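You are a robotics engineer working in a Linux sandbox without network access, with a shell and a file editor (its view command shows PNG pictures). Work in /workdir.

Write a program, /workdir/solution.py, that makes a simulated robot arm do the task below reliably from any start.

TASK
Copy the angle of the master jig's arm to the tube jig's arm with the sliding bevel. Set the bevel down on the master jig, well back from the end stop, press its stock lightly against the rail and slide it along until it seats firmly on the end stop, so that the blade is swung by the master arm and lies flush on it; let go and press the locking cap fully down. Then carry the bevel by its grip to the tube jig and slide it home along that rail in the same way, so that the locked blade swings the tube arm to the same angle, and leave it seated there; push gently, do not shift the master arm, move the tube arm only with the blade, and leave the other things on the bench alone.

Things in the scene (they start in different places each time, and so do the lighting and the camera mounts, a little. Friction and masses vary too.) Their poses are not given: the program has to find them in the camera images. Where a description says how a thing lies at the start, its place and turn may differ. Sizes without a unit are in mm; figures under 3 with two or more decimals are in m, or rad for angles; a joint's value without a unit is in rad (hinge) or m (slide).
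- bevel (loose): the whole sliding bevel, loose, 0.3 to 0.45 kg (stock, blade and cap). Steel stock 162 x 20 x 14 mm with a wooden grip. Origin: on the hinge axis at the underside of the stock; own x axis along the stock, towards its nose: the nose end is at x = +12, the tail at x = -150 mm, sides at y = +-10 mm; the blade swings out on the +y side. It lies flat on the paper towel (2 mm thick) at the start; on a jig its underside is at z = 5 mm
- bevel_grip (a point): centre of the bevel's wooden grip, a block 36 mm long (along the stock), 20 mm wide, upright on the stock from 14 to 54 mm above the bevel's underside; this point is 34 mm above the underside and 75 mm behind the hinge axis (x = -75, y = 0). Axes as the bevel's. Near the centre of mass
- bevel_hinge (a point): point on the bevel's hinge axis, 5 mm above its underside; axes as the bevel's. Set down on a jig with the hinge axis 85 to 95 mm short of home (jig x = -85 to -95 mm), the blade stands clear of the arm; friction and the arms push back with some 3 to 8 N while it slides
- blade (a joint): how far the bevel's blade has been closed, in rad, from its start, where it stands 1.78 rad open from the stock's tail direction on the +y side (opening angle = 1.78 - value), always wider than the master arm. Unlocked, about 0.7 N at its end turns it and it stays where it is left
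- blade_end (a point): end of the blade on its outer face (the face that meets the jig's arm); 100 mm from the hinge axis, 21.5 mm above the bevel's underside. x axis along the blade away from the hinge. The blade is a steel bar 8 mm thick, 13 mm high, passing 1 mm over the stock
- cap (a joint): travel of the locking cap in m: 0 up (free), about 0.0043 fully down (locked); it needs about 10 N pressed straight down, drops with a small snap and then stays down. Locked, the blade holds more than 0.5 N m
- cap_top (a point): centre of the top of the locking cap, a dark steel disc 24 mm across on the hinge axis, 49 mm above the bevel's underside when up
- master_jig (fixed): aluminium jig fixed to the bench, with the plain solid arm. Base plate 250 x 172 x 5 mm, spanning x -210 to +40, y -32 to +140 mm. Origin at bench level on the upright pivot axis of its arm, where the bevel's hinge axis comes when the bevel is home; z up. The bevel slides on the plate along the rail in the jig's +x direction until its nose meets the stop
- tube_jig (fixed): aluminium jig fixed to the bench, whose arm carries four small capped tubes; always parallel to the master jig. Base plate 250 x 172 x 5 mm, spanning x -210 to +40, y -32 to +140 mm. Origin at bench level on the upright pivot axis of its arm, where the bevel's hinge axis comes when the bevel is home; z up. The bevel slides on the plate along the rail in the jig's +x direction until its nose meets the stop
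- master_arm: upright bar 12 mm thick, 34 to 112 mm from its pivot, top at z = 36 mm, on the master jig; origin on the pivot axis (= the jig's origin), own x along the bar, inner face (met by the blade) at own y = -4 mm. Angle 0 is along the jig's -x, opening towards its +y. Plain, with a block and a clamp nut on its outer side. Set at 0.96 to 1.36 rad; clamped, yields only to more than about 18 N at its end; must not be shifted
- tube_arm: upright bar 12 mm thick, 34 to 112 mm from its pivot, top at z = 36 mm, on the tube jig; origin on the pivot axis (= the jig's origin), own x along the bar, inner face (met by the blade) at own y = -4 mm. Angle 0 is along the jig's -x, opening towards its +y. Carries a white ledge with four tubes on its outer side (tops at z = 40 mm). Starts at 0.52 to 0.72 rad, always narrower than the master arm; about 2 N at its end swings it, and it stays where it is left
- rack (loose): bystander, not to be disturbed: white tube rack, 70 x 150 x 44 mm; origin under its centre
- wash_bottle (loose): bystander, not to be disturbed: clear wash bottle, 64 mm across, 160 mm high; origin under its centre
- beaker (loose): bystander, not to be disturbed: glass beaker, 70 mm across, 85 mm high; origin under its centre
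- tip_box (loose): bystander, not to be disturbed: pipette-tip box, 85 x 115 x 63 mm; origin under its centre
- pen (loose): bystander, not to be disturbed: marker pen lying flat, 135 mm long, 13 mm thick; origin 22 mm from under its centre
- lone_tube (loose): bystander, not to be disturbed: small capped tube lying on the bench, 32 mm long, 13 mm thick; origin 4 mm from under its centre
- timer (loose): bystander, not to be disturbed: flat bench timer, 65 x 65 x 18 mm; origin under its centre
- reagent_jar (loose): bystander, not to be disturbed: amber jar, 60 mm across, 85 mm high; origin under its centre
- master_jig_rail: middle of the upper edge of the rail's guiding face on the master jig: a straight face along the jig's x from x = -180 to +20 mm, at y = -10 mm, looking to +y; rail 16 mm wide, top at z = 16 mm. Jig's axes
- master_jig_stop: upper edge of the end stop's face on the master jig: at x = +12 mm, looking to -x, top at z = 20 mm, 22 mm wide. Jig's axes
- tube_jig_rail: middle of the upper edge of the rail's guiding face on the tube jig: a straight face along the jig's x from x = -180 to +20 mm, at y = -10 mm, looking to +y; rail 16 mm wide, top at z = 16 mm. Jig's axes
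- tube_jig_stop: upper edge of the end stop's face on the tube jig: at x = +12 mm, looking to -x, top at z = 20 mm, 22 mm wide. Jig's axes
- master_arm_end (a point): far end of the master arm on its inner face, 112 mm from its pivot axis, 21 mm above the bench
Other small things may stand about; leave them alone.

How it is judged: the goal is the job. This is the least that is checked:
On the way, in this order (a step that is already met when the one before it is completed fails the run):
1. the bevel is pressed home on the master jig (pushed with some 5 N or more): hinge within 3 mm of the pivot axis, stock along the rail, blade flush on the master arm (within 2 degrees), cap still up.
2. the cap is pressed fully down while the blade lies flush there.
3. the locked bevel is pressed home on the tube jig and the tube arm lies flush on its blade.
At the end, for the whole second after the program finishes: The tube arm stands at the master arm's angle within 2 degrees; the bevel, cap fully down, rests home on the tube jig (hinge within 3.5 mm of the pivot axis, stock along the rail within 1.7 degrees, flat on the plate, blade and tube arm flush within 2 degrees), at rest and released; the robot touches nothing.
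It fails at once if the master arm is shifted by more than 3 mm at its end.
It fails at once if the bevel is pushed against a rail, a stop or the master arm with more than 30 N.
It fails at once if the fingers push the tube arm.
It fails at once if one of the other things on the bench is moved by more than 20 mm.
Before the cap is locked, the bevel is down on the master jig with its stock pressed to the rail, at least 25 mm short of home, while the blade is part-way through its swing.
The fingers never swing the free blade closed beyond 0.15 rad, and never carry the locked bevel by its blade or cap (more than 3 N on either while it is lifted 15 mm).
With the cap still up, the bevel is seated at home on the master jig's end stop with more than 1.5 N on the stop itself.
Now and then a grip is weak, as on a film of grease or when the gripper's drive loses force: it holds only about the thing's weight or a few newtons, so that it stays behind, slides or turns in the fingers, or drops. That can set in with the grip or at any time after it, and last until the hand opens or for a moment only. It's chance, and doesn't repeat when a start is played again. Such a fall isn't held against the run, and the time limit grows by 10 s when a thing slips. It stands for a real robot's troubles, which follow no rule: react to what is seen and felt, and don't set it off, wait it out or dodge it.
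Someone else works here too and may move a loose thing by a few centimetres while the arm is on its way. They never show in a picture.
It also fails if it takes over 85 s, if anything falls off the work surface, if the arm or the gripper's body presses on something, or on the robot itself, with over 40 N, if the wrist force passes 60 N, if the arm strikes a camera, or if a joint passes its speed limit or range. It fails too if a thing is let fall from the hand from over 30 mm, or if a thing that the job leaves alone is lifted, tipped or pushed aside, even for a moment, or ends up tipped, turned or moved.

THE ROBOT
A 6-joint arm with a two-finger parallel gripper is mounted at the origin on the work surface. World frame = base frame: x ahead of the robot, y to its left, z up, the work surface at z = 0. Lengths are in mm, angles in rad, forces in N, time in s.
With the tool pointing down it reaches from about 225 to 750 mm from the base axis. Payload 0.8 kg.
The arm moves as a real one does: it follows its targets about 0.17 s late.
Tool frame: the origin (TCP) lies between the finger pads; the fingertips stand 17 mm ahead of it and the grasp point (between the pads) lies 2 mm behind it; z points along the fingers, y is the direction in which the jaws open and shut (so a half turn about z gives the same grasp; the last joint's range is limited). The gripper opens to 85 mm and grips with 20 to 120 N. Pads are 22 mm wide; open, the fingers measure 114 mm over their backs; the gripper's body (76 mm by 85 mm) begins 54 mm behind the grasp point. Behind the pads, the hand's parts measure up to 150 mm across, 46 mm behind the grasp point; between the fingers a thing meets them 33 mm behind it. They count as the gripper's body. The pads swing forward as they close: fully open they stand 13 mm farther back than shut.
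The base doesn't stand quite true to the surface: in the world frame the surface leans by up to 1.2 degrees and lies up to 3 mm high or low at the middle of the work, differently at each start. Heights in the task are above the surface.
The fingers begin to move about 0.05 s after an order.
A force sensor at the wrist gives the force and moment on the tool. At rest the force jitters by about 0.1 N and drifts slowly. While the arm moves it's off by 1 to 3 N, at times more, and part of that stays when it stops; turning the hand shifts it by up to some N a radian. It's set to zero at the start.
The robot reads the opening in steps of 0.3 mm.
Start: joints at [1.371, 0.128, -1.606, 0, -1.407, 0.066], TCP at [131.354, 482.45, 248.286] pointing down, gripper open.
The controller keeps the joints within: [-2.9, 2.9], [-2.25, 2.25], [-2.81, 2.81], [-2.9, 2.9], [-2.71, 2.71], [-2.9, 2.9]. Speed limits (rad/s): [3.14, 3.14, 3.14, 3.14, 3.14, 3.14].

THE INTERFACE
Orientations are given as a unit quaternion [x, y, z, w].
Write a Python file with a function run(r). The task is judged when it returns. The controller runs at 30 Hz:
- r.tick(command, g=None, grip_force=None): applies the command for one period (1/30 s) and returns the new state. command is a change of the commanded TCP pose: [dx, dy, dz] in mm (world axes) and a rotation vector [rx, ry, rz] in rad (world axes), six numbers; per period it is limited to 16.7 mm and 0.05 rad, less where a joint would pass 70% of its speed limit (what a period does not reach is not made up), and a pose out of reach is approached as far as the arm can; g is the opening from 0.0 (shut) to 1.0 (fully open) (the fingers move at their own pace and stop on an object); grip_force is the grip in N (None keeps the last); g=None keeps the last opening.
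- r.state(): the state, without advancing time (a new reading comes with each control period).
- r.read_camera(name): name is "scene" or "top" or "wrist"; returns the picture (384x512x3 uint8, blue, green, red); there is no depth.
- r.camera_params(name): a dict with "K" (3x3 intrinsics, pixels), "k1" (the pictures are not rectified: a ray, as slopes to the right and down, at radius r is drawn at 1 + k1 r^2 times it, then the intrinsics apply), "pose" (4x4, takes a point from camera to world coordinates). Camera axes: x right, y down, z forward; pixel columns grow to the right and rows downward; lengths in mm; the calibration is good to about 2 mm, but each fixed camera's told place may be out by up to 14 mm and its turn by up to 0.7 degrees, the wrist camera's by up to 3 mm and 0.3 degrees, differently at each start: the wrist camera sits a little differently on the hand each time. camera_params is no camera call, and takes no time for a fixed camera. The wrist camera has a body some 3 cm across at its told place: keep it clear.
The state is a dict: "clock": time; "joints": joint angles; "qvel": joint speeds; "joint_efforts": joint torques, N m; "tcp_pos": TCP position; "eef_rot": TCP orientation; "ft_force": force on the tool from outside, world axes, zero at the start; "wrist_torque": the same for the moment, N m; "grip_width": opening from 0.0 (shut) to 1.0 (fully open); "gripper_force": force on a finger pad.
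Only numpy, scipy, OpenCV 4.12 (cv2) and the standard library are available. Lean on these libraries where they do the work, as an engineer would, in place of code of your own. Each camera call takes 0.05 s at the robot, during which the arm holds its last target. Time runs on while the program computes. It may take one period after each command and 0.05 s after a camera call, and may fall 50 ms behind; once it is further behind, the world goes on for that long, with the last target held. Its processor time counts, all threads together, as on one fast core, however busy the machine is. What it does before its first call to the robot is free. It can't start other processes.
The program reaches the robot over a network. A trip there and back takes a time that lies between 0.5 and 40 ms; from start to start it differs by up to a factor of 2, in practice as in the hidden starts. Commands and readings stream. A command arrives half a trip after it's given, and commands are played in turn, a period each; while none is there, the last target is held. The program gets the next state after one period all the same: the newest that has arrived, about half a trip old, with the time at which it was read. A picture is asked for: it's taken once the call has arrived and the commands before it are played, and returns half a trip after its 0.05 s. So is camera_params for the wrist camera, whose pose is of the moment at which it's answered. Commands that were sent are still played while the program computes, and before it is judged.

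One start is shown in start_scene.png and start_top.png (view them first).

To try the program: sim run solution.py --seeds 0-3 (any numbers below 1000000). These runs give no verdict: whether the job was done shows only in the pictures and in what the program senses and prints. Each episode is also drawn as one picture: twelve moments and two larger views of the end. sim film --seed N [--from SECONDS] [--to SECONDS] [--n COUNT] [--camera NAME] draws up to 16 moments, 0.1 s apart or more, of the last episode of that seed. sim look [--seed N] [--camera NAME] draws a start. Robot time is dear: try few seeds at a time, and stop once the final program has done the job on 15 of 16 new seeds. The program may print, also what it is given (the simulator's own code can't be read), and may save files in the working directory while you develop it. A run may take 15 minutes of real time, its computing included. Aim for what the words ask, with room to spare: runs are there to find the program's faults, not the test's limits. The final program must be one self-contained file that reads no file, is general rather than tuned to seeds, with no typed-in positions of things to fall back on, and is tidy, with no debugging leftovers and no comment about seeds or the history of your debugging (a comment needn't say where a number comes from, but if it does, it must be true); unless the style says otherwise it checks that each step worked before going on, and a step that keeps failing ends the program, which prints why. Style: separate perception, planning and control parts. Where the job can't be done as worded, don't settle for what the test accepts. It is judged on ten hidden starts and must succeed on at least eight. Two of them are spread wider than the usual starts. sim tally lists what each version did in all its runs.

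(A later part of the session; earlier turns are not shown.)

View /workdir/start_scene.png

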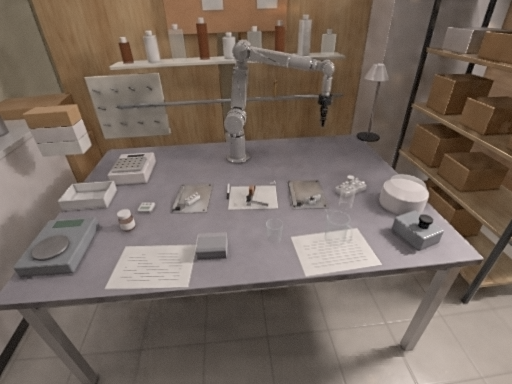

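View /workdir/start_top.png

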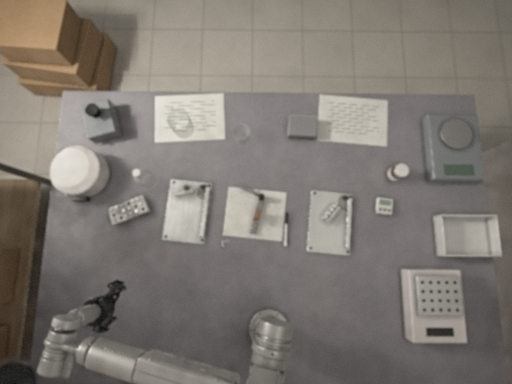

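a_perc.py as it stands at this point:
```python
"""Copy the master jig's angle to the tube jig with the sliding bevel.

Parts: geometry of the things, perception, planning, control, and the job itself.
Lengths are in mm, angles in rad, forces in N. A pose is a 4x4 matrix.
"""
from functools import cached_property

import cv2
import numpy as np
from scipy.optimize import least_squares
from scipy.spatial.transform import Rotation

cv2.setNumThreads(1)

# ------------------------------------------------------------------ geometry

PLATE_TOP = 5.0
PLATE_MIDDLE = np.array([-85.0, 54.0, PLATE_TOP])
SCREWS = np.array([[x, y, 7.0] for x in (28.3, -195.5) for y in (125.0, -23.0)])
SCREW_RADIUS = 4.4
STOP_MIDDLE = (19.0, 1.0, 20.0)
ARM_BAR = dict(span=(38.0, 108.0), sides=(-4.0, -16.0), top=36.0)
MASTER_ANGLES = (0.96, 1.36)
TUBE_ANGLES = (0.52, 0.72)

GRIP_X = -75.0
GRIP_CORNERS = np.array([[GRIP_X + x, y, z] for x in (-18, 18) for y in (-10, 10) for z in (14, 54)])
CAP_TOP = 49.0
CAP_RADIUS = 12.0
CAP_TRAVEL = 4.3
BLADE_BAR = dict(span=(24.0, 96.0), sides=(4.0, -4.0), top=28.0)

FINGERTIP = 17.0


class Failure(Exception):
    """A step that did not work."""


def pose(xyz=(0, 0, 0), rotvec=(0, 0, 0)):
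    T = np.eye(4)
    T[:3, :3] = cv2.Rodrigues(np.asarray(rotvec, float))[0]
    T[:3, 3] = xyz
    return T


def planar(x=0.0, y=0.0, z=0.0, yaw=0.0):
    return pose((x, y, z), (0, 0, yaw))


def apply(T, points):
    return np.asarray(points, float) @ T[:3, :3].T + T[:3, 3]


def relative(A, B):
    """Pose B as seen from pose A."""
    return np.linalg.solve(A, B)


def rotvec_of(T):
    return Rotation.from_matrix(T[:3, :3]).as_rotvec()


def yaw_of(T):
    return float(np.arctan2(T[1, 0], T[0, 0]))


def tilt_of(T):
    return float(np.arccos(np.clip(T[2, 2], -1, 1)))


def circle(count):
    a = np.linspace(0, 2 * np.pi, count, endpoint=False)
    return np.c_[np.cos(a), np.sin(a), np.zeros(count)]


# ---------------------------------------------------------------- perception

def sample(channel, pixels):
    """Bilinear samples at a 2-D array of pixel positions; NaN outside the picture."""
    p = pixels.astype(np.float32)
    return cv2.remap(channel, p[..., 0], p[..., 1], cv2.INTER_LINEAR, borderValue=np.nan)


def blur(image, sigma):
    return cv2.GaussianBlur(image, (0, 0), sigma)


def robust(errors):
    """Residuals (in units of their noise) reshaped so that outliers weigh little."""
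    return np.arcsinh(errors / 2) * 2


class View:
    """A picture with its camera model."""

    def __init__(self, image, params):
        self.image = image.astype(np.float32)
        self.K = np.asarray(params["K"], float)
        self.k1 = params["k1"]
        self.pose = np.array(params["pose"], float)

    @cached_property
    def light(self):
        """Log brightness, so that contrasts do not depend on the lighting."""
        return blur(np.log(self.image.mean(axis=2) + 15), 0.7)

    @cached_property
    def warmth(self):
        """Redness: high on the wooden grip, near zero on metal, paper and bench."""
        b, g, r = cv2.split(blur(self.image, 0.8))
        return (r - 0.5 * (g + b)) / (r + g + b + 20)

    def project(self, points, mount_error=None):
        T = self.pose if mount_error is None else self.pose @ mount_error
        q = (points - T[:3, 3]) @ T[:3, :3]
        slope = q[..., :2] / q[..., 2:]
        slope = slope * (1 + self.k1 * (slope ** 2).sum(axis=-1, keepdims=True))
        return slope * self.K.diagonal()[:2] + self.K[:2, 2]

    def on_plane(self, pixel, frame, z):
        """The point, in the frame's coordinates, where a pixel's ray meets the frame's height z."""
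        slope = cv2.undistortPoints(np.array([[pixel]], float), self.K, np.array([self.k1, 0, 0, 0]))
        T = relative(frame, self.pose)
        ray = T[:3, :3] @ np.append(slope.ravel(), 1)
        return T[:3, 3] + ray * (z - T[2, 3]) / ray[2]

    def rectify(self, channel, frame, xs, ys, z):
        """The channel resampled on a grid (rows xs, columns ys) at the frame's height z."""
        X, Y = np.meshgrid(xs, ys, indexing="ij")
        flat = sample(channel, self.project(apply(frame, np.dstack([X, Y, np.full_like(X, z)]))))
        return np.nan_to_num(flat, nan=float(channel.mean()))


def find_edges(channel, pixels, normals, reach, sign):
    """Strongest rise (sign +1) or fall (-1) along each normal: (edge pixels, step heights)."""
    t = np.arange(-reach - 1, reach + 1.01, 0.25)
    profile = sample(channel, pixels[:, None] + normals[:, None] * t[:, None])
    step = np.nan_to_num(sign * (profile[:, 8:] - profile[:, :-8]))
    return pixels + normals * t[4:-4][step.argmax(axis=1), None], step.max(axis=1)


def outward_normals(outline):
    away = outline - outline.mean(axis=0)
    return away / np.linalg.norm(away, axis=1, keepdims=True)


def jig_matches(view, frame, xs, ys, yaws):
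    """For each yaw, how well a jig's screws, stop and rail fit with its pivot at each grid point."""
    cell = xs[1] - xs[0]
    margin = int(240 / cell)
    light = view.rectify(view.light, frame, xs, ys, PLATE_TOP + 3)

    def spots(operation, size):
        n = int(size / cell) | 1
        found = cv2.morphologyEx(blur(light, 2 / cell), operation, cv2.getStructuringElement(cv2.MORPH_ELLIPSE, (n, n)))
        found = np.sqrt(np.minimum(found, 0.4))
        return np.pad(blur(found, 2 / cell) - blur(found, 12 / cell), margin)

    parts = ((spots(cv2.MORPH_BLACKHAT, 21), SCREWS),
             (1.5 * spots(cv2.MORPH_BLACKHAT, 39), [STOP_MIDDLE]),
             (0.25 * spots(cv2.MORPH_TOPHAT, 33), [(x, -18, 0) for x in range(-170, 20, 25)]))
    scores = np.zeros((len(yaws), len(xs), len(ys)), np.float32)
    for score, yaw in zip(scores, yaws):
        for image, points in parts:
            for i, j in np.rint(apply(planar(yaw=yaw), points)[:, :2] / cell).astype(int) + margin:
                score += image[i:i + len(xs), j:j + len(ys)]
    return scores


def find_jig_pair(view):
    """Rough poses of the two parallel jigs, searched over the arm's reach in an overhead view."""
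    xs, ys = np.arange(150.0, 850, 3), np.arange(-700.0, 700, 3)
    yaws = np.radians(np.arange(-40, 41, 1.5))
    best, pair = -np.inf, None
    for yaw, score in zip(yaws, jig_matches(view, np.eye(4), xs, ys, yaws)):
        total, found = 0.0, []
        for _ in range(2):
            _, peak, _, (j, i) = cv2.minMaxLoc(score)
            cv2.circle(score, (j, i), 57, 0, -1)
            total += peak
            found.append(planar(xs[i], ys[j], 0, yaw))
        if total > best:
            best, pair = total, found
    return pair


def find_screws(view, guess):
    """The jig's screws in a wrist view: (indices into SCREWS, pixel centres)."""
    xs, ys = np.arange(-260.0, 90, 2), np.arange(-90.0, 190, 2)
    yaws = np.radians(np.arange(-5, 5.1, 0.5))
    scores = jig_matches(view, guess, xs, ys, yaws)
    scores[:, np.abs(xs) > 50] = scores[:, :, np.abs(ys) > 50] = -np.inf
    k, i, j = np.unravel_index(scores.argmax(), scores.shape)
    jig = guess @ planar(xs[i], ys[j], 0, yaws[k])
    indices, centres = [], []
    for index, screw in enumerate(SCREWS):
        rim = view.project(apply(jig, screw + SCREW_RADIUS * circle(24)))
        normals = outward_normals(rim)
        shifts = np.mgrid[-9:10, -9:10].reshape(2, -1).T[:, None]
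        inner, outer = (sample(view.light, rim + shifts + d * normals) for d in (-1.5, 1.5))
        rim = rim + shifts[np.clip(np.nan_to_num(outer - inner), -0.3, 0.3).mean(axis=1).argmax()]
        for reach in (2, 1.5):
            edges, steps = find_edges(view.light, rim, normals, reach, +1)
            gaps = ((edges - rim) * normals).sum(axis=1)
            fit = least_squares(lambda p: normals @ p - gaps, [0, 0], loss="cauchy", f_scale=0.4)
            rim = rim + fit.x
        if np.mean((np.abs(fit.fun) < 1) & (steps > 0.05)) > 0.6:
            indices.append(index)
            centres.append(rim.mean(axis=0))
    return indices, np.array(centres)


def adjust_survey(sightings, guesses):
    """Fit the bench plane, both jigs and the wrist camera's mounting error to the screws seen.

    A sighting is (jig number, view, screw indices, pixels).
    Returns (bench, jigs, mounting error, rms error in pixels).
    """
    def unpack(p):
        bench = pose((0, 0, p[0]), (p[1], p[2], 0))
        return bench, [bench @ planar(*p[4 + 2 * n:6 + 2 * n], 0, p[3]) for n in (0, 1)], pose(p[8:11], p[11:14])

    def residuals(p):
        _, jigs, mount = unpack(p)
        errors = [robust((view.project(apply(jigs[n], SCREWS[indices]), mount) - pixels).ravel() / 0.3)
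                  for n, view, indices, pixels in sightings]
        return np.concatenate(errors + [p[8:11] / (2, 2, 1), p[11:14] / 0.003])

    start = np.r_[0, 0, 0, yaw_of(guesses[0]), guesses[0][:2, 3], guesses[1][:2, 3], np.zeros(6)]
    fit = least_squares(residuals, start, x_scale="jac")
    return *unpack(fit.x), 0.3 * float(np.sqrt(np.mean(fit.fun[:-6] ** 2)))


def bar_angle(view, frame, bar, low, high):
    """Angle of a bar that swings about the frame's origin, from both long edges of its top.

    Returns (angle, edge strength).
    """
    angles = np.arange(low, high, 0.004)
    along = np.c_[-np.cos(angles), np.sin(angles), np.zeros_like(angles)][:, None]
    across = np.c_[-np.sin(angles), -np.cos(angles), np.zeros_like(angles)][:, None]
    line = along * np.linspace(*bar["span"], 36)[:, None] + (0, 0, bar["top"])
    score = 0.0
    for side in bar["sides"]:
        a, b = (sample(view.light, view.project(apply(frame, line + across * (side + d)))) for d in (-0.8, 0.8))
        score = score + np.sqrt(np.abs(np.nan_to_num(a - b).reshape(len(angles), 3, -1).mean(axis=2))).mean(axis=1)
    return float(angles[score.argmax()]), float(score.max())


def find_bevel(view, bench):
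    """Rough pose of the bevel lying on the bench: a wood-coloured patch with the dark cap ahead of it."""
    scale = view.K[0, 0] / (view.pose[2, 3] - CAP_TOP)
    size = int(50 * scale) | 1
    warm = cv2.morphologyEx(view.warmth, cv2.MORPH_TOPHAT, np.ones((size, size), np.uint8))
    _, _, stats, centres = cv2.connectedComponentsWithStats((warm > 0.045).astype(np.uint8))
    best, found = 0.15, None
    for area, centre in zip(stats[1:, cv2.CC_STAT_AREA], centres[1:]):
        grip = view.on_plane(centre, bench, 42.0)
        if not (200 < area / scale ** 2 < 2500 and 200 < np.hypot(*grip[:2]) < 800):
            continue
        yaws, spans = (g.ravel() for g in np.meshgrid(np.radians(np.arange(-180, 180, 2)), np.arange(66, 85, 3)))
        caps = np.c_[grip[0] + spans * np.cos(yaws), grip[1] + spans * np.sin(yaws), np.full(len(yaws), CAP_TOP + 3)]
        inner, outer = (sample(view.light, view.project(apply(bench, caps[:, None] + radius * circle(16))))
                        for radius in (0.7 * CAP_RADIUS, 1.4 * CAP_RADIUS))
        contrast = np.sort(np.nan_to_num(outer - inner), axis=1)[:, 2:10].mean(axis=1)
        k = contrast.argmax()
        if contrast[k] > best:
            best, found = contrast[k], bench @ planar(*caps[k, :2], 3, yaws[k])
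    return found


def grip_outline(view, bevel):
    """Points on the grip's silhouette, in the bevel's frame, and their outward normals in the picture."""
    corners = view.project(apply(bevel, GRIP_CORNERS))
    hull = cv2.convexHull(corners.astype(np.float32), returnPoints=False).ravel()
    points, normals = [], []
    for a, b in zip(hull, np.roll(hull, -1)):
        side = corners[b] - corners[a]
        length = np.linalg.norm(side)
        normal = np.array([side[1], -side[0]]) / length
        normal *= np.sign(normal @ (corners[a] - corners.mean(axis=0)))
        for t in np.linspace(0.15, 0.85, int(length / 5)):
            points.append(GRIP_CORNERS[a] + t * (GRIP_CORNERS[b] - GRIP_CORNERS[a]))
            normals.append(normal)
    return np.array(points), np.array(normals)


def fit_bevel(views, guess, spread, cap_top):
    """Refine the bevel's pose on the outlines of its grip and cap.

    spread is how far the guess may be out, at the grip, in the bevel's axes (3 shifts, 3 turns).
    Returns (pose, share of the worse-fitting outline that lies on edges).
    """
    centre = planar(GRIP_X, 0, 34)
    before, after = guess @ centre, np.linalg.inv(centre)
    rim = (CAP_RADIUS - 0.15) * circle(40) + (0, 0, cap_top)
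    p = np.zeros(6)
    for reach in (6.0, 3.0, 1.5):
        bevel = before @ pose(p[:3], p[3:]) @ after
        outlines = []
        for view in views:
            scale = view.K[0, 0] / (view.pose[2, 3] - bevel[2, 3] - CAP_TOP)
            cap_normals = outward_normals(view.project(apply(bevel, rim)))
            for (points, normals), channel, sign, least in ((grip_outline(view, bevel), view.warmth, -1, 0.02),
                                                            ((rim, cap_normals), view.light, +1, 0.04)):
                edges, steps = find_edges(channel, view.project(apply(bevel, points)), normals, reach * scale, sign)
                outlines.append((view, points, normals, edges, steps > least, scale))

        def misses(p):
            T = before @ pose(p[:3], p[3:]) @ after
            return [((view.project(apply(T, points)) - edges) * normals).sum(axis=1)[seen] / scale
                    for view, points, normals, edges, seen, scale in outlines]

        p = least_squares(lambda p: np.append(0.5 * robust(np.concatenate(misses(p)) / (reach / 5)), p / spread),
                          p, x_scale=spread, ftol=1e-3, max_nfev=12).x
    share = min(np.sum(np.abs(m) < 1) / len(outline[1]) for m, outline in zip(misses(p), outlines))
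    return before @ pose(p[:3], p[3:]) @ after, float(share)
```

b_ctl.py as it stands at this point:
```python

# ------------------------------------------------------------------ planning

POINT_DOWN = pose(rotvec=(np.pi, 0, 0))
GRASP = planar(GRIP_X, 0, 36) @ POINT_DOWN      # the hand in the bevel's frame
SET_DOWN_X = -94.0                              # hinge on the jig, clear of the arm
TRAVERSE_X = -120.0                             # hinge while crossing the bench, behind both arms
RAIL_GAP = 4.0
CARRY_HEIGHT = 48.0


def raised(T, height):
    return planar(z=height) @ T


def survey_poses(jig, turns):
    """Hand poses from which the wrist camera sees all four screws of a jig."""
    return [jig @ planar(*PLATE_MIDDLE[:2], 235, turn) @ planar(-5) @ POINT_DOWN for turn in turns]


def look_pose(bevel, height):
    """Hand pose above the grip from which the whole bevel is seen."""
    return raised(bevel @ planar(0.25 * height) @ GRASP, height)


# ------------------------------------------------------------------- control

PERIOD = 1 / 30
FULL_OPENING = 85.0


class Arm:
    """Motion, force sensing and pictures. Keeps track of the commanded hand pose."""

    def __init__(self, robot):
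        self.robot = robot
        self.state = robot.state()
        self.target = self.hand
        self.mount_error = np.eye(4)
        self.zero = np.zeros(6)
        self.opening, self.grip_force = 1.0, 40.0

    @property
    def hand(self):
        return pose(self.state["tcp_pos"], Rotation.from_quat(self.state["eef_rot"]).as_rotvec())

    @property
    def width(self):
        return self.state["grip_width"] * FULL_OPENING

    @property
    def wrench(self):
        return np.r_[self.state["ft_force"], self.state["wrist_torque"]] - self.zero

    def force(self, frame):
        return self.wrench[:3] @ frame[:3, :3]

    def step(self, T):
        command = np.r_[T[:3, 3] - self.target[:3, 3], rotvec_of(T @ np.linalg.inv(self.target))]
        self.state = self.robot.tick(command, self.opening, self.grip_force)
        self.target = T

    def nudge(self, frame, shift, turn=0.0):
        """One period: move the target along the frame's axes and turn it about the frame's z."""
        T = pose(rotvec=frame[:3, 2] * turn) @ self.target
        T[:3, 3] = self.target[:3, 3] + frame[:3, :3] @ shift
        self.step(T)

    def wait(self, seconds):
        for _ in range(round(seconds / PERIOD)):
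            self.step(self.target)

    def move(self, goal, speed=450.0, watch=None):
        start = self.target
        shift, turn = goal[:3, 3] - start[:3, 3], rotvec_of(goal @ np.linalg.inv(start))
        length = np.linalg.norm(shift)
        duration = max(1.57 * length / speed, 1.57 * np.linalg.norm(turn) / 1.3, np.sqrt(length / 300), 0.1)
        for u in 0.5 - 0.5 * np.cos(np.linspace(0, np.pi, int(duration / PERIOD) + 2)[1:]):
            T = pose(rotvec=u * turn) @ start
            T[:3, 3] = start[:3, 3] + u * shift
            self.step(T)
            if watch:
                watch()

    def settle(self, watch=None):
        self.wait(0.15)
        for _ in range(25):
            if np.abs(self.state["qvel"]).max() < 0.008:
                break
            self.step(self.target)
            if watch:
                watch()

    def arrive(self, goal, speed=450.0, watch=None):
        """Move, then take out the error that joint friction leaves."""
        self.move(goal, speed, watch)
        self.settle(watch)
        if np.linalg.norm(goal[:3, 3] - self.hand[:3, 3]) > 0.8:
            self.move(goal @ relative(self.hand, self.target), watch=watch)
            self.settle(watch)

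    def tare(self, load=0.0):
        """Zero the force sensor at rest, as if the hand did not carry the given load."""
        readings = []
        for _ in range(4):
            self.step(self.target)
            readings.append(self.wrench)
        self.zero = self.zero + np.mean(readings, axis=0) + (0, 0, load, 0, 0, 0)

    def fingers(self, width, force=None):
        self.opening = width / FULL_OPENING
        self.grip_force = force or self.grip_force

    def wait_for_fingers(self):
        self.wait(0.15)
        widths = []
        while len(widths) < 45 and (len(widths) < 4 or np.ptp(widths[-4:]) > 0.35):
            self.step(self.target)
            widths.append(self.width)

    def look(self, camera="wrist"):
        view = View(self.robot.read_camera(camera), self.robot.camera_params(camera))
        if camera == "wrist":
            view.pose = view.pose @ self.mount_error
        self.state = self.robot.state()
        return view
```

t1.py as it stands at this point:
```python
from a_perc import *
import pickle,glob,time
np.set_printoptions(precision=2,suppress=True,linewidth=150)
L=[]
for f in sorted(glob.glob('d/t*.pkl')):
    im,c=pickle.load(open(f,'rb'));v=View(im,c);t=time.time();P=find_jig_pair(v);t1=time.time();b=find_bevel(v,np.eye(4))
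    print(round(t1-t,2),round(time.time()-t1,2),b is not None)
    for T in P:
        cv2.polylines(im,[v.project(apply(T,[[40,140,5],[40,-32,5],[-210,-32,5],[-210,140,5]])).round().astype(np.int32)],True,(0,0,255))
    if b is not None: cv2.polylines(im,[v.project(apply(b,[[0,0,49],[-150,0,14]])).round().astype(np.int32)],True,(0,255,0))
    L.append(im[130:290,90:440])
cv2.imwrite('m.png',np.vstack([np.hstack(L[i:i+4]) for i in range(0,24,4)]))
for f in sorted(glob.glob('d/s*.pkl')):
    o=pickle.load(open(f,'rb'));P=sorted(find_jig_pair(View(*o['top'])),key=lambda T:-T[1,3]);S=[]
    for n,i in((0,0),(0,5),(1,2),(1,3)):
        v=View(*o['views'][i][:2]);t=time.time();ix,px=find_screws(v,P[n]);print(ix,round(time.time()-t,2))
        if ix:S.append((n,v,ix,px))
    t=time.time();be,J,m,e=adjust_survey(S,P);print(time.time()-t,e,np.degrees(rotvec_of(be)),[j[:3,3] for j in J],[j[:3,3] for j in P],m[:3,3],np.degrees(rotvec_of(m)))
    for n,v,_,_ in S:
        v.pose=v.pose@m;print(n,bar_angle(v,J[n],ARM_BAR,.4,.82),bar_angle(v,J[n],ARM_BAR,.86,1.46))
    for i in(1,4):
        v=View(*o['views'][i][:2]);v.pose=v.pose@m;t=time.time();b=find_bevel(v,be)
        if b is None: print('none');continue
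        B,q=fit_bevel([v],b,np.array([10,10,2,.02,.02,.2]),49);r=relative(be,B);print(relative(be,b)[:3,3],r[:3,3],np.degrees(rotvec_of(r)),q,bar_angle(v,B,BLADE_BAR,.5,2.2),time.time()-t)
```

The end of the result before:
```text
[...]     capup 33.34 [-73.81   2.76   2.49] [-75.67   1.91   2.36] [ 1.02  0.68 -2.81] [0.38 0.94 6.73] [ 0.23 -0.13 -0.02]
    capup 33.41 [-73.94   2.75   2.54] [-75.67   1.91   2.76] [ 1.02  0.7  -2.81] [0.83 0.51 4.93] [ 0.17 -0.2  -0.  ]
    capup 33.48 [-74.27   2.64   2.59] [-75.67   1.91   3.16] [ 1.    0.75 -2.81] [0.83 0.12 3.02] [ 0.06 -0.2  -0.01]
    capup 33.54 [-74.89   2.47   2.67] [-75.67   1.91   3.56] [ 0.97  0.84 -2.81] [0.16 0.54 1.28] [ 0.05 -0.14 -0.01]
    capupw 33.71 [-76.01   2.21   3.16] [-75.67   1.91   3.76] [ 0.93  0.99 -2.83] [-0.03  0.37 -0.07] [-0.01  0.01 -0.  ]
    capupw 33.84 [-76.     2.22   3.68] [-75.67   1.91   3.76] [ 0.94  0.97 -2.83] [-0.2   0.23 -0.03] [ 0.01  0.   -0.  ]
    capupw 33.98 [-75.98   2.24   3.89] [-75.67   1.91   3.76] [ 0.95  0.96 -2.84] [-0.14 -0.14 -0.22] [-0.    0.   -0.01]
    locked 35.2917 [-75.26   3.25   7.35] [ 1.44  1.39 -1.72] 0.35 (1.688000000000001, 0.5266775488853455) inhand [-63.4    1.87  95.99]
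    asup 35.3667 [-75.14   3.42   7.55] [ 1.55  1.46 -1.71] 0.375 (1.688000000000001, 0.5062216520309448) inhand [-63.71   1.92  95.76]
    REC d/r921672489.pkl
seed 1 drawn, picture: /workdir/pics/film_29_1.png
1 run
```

```bash
cd /workdir; cat > mont.py <<'E'
import sys,pickle,cv2,numpy as np
log,pics=pickle.load(open(sys.argv[1],'rb'));ix=eval(sys.argv[2]) if len(sys.argv)>2 else range(len(pics))
L=[]
for i in ix:
    im=pics[i][1].copy();cv2.putText(im,'%d %.1f'%(i,pics[i][3]['clock']),(5,375),0,.6,(0,255,255),1);L.append(im)
n=4 if len(L)>6 else 3
while len(L)%n:L.append(L[0]*0)
cv2.imwrite('m.png',np.vstack([np.hstack(L[i:i+n]) for i in range(0,len(L),n)]))
E
python3 mont.py d/r921672489.pkl "[1,2,3,4,5,6,7,8,9,10,11,16]"
```

View /workdir/m.png

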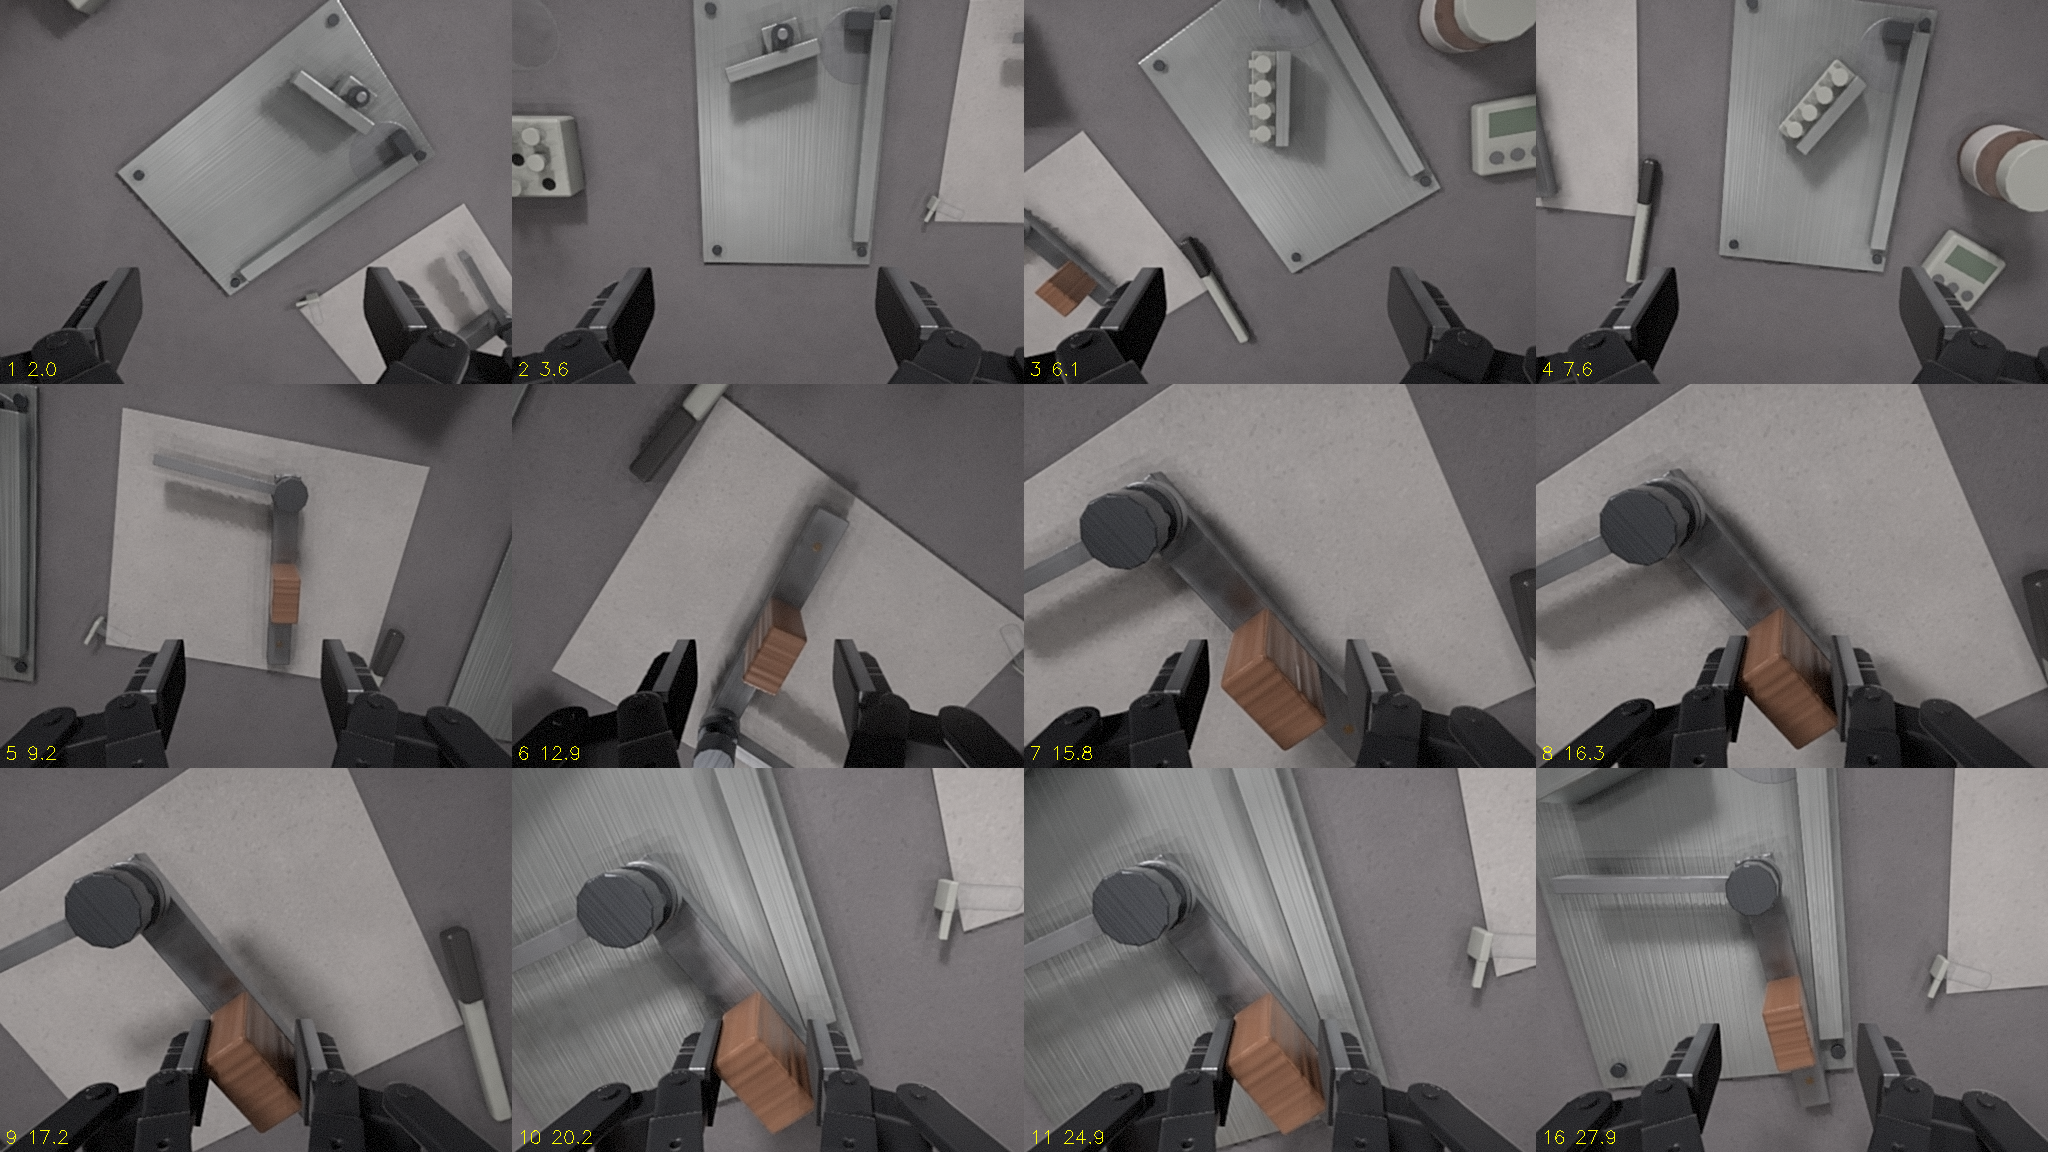

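```bash
cd /workdir; cat > t2.py <<'E'
from a_perc import *
import pickle
log,pics=pickle.load(open('d/r921672489.pkl','rb'))
J=[pose((569.64,189.99,-4.15),(0,.025,0))@planar(yaw=.094),pose((639.86,-361.86,-4.95),(0,.025,0))@planar(yaw=.094)]
P=sorted(find_jig_pair(View(*pics[0][1:3])),key=lambda T:-T[1,3])
R=[]
for i in range(1,5):
    v=View(*pics[i][1:3]);px=v.project(apply(J[i>2],SCREWS));ix,c=find_screws(v,P[i>2]);row=[]
    for k,p in enumerate(px):
        p=p.round();z=cv2.resize(cv2.getRectSubPix(pics[i][1],(31,31),tuple(p)),None,fx=8,fy=8,interpolation=cv2.INTER_CUBIC)
        if k in ix: cv2.circle(z,tuple(((c[ix.index(k)]-p+15.5)*8).astype(int)),3,(0,0,255),-1)
        row.append(cv2.convertScaleAbs(z,alpha=1.5))
    R.append(np.hstack(row))
cv2.imwrite('m.png',np.vstack(R))
print(relative(pose(pics[1][3]['tcp_pos'],Rotation.from_quat(pics[1][3]['eef_rot']).as_rotvec()),pics[1][2]['pose']).round(3))
E
python3 t2.py
```

View /workdir/m.png

```text
[[   0.      -0.95    -0.312   80.701]
 [   1.       0.      -0.      -1.086]
 [   0.      -0.312    0.95  -125.594]
 [   0.       0.       0.       1.   ]]
```

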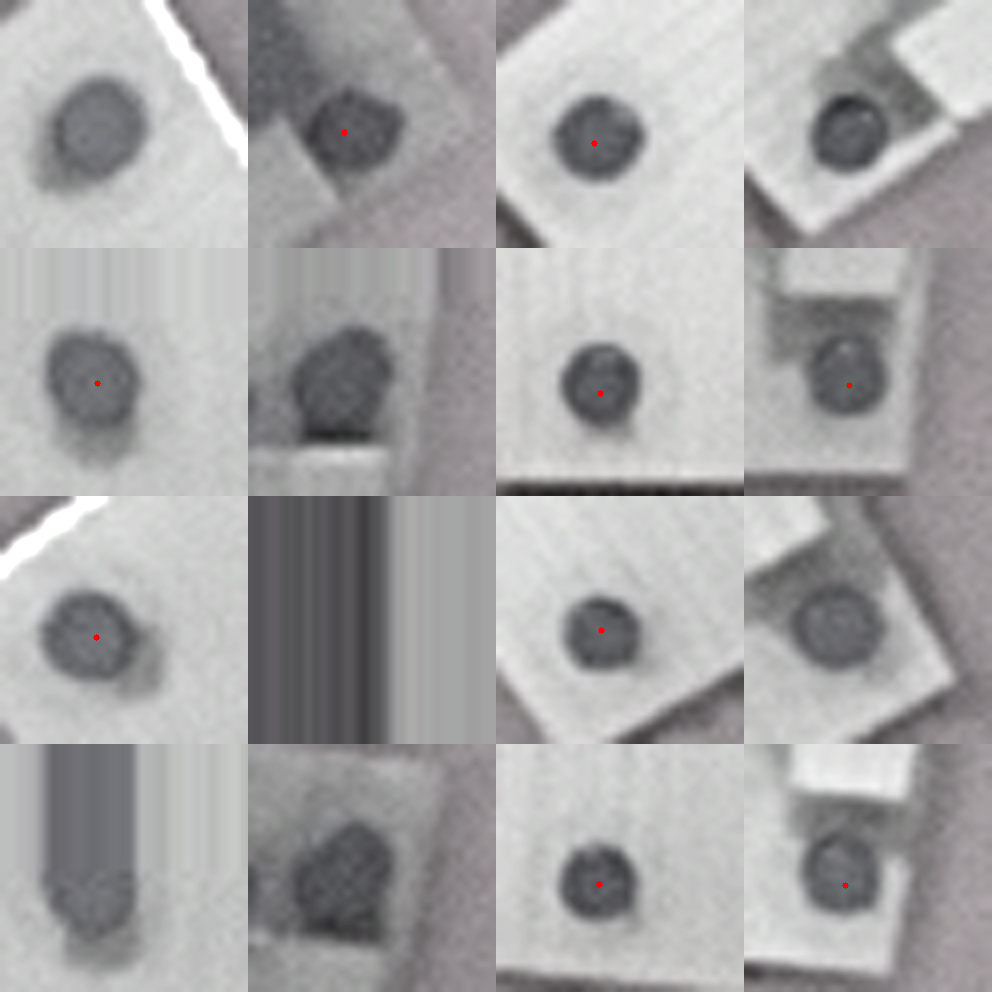

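```bash
cd /workdir; python3 - <<'E'
s=open('a_perc.py').read()
def rep(a,b):
    global s
    assert a in s,a
    s=s.replace(a,b)
def between(a,b,new):
    global s
    i=s.index(a);j=s.index(b,i);s=s[:i]+new+s[j:]
rep("SCREW_RADIUS = 4.4","""SCREW_RADIUS = 4.9
JIG_EDGES = np.array([[(40, 130, 5), (40, -20, 5)], [(-210, 130, 5), (-210, -25, 5)],      # plate
                      [(30, 140, 5), (-200, 140, 5)],
                      [(5, -10, 16), (-175, -10, 16)], [(15, -26, 16), (-175, -26, 16)]], float)    # rail""")
rep('''"""Strongest rise (sign +1) or fall (-1) along each normal: (edge pixels, step heights)."""''','''"""Strongest rise (sign +1), fall (-1) or either (0) along each normal: (edge pixels, step heights)."""''')
rep('''    step = np.nan_to_num(sign * (profile[:, 8:] - profile[:, :-8]))
''','''    step = np.nan_to_num(profile[:, 8:] - profile[:, :-8])
    step = sign * step if sign else np.abs(step)
''')
between("        for reach in (2, 1.5):","def bar_angle",'''        edges, steps = find_edges(view.light, rim, normals, 2, +1)
        gaps = ((edges - rim) * normals).sum(axis=1)
        fit = least_squares(lambda p: normals @ p[:2] + p[2] - gaps, np.zeros(3), loss="soft_l1", f_scale=0.3)
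        if np.mean((np.abs(fit.fun) < 1) & (steps > 0.05)) > 0.7:
            indices.append(index)
            centres.append(rim.mean(axis=0) + fit.x[:2])
    return SCREWS[indices], np.array(centres).reshape(-1, 2)


def find_jig_edges(view, jig, mount_error):
    """Points of the plate's and rail's edges (jig frame), with normals and pixels in the picture."""
    t = np.linspace(0, 1, 20)[:, None]
    points = np.vstack([a + t * (b - a) for a, b in JIG_EDGES])
    ahead = points + np.repeat(0.01 * (JIG_EDGES[:, 1] - JIG_EDGES[:, 0]), len(t), axis=0)
    pixels = view.project(apply(jig, points), mount_error)
    along = view.project(apply(jig, ahead), mount_error) - pixels
    normals = along[:, ::-1] * (1, -1) / np.linalg.norm(along, axis=1, keepdims=True)
    edges, steps = find_edges(view.light, pixels, normals, 2, 0)
    seen = steps > 0.04
    return points[seen], normals[seen], edges[seen]


def adjust_survey(sightings, guesses):
    """Fit the bench plane, both jigs and the wrist camera's mounting error: first to screws, then edges too.

    A sighting is (jig number, view, screws, their pixels).
    Returns (bench, jigs, mounting error, median miss in pixels).
    """
    def unpack(p):
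        bench = pose((0, 0, p[0]), (p[1], p[2], 0))
        return bench, [bench @ planar(*p[4 + 2 * n:6 + 2 * n], 0, p[3]) for n in (0, 1)], pose(p[8:11], p[11:14])

    def misses(p):
        _, jigs, mount = unpack(p)
        return (np.concatenate([(view.project(apply(jigs[n], screws), mount) - pixels).ravel()
                                for n, view, screws, pixels in sightings]),
                np.concatenate([[]] + [((view.project(apply(jigs[n], points), mount) - pixels) * normals).sum(axis=1)
                                       for n, view, points, normals, pixels in edges]))

    def residuals(p):
        screws, lines = misses(p)
        return np.r_[robust(screws / 0.3), 0.3 * robust(lines / 0.3), p[1:3] / 0.012, p[8:11] / 1.5, p[11:14] / 0.003]

    edges = []
    p = np.r_[0, 0, 0, yaw_of(guesses[0]), guesses[0][:2, 3], guesses[1][:2, 3], np.zeros(6)]
    p = least_squares(residuals, p, x_scale="jac", ftol=1e-4).x
    _, jigs, mount = unpack(p)
    edges = [(n, view, *find_jig_edges(view, jigs[n], mount)) for n, view, _, _ in sightings]
    p = least_squares(residuals, p, x_scale="jac", ftol=1e-4).x
    return *unpack(p), float(np.median(np.abs(np.concatenate(misses(p)))))


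''')
rep("(indices into SCREWS, pixel centres)","(screws in the jig's frame, their pixels)")
between("        yaws, spans =","    return found",'''        yaws, spans = (g.ravel() for g in np.meshgrid(np.radians(np.arange(-180, 180, 1.5)), np.arange(60, 90, 2)))
        caps = np.c_[grip[0] + spans * np.cos(yaws), grip[1] + spans * np.sin(yaws), np.full(len(yaws), CAP_TOP + 3)]
        band = 1.5 + 1.2 / scale
        inner, outer = (sample(view.light, view.project(apply(bench, caps[:, None] + (CAP_RADIUS + d) * circle(16))))
                        for d in (-band, band))
        contrast = np.sort(np.minimum(np.nan_to_num(outer - inner), 0.4), axis=1)[:, 1:11].mean(axis=1)
        k = contrast.argmax()
        if contrast[k] > best:
            best, found = contrast[k], bench @ planar(*caps[k, :2], 3, yaws[k])
''')
rep("best, found = 0.15, None","best, found = 0.08, None")
open('a_perc.py','w').write(s)
E
sed -i 's/planar(-5) @ POINT_DOWN/planar(22) @ POINT_DOWN/' b_ctl.py
sed -i 's/print(ix,round/print(len(ix),round/; s/if ix:S/if len(ix):S/' t1.py; python3 t1.py | awk '{printf "%s%s", $0, (length($0)<16?" | ":"\n")}'
cat > t2.py <<'E'
from a_perc import *
import pickle
np.set_printoptions(precision=2,suppress=True,linewidth=150)
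log,pics=pickle.load(open('d/r921672489.pkl','rb'))
P=sorted(find_jig_pair(View(*pics[0][1:3])),key=lambda T:-T[1,3]);S=[]
for i in range(1,5):
    v=View(*pics[i][1:3]);S.append((int(i>2),v,*find_screws(v,P[i>2])))
be,J,m,e=adjust_survey(S,P);print(e,np.degrees(rotvec_of(be)),[j[:3,3] for j in J],yaw_of(J[0]),m[:3,3],np.degrees(rotvec_of(m)))
for n,v,sc,px in S:
    v.pose=v.pose@m
    print([v.on_plane(p,J[n],7)[:2] for p in px])
for i in (5,6,7,16,17):
    v=View(*pics[i][1:3]);v.pose=v.pose@m;b=find_bevel(v,be)
    if b is None: print(i,None);continue
    B,q=fit_bevel([v],b,np.array([10,10,3,.02,.02,.2]),49 if i<17 else 44.7);r=relative(be,B);print(relative(be,b)[:3,3],r[:3,3],np.degrees(rotvec_of(r)),q,bar_angle(v,B,BLADE_BAR,.5,2.2))
E
python3 t2.py
```

```text
2.45 0.06 True | 0.44 0.05 True | 0.25 0.05 True | 0.22 0.05 True | 0.22 0.05 True | 0.21 0.05 True | 0.24 0.05 True | 0.21 0.05 True | 0.2 0.05 True | 0.22 0.05 True | 0.21 0.05 True | 0.22 0.05 True | 0.23 0.05 True | 0.24 0.05 True | 0.26 0.05 True | 0.25 0.05 True | 0.26 0.05 True | 0.24 0.05 True | 0.22 0.05 True | 0.22 0.05 True | 0.22 0.05 True | 0.22 0.05 True | 0.23 0.05 True | 0.23 0.05 True | 4 0.08 | 3 0.09 | 2 0.1 | 0 0.09 | 0.39183735847473145 0.4392118338410124 [0.04 1.03 0.  ] [array([568.88, 192.72,  -1.98]), array([ 638.84, -359.05,   -3.59])] [array([561., 212.,   0.]), array([ 630., -337.,    0.])] [-0.01 -0.01 -0.  ] [ 0.04  0.05 -0.04]
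0 (0.7680000000000003, 0.30688560009002686) (1.2600000000000002, 1.2478342056274414)
0 (0.8080000000000004, 0.33264482021331787) (1.2600000000000002, 1.3259295225143433)
1 (0.6000000000000002, 0.99825119972229) (0.86, 0.3011852502822876)
[585.96 -30.05   3.  ] [589.76 -36.26  -4.49] [-5.47  1.52 15.55] 0.425 (1.8520000000000012, 0.48073679208755493) 0.14783906936645508
[593.52 -31.92   3.  ] [593.22 -35.46   1.9 ] [-4.38 -0.86 14.38] 0.6428571428571429 (1.7800000000000011, 0.6799564957618713) 0.1539924144744873
3 0.08 | 3 0.08 | 4 0.09 | 3 0.08 | 0.2071068286895752 0.31954269788697653 [ 0.77 -0.24  0.  ] [array([559.76, 169.73,  -0.27]), array([ 562.84, -367.93,   -7.49])] [array([576., 173.,   0.]), array([ 579., -367.,    0.])] [-0.02 -0.02 -0.  ] [-0.08 -0.18 -0.16]
0 (0.6000000000000002, 1.0641493797302246) (0.9720000000000001, 0.37113329768180847)
0 (0.6000000000000002, 1.166990041732788) (0.86, 0.4327649474143982)
1 (0.8160000000000004, 0.2770152688026428) (1.2080000000000002, 1.1911567449569702)
1 (0.8160000000000004, 0.263975590467453) (1.2120000000000002, 1.0976295471191406)
[562.45 -37.69   3.  ] [561.48 -36.62  -2.19] [ 1.09  2.45 -6.17] 0.875 (1.7840000000000011, 0.865947961807251) 0.12575078010559082
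[564.79 -37.75   3.  ] [560.51 -38.56  -3.01] [-0.46  2.87 -6.46] 0.9047619047619048 (1.7800000000000011, 1.011353850364685) 0.12824177742004395
1 0.1 | 1 0.1 | 4 0.1 | 4 0.1 | 0.3158392906188965 0.2502454497178527 [0.77 0.17 0.  ] [array([593.04, 338.09,   6.64]), array([ 527.67, -236.77,   -0.89])] [array([606., 341.,   0.]), array([ 537., -238.,    0.])] [-0.01 -0.01  0.01] [-0.11  0.09  0.  ]
0 (0.5800000000000002, 1.3197704553604126) (0.86, 0.41102397441864014)
0 (0.5800000000000002, 1.5619667768478394) (0.864, 0.5357106924057007)
1 (0.8080000000000004, 0.22014068067073822) (1.1760000000000002, 0.9748483896255493)
1 (0.404, 0.22502413392066956) (1.1760000000000002, 0.910272479057312)
[523.57  94.46   3.  ] [521.97  99.44   3.27] [2.74 0.99 1.18] 0.625 (1.728000000000001, 0.8394018411636353) 0.1607513427734375
[521.7  99.3   3. ] [519.18 103.21  -0.25] [1.   2.25 5.38] 0.4222222222222222 (1.8280000000000012, 0.5256595611572266) 0.1338348388671875
0.2836026137595613 [-0.03  0.84  0.  ] [array([569.85, 190.21,  -1.99]), array([ 639.86, -361.65,   -2.73])] 0.09645696038581471 [ 0.9  -0.7  -0.24] [0.11 0.3  0.08]
[array([ 28.14, 125.2 ]), array([ 27.94, -22.71]), array([-195.38,  125.11]), array([-195.02,  -22.44])]
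[array([ 28.38, 125.28]), array([ 27.84, -22.78]), array([-195.48,  125.04]), array([-195.36,  -22.68])]
[array([ 28.23, 125.22]), array([-195.33,  125.15]), array([-195.21,  -22.6 ])]
[array([ 27.66, -22.59]), array([-195.44,  125.22]), array([-195.38,  -22.52])]
[592.56 -33.64   3.  ] [593.5  -36.74   2.1 ] [-3.58 -1.07 14.49] 0.775 (1.7800000000000011, 0.5463183522224426)
[582.34 -42.91   3.  ] [577.18 -42.59  -0.34] [ 0.99  0.63 10.74] 0.16666666666666666 (1.4600000000000009, 0.414673388004303)
[592.9  -33.94   3.  ] [592.15 -31.64   0.29] [ 0.96  1.69 15.29] 0.8918918918918919 (0.56, 0.7020387649536133)
[489.23 197.32   3.  ] [490.18 200.59   4.43] [ 3.52  0.65 12.51] 0.8 (1.8120000000000012, 0.6500844359397888)
[476.19 192.09   3.  ] [469.45 192.33  -2.01] [ 1.76  0.35 10.58] 0.3673469387755102 (0.6000000000000001, 0.5416769981384277)
```

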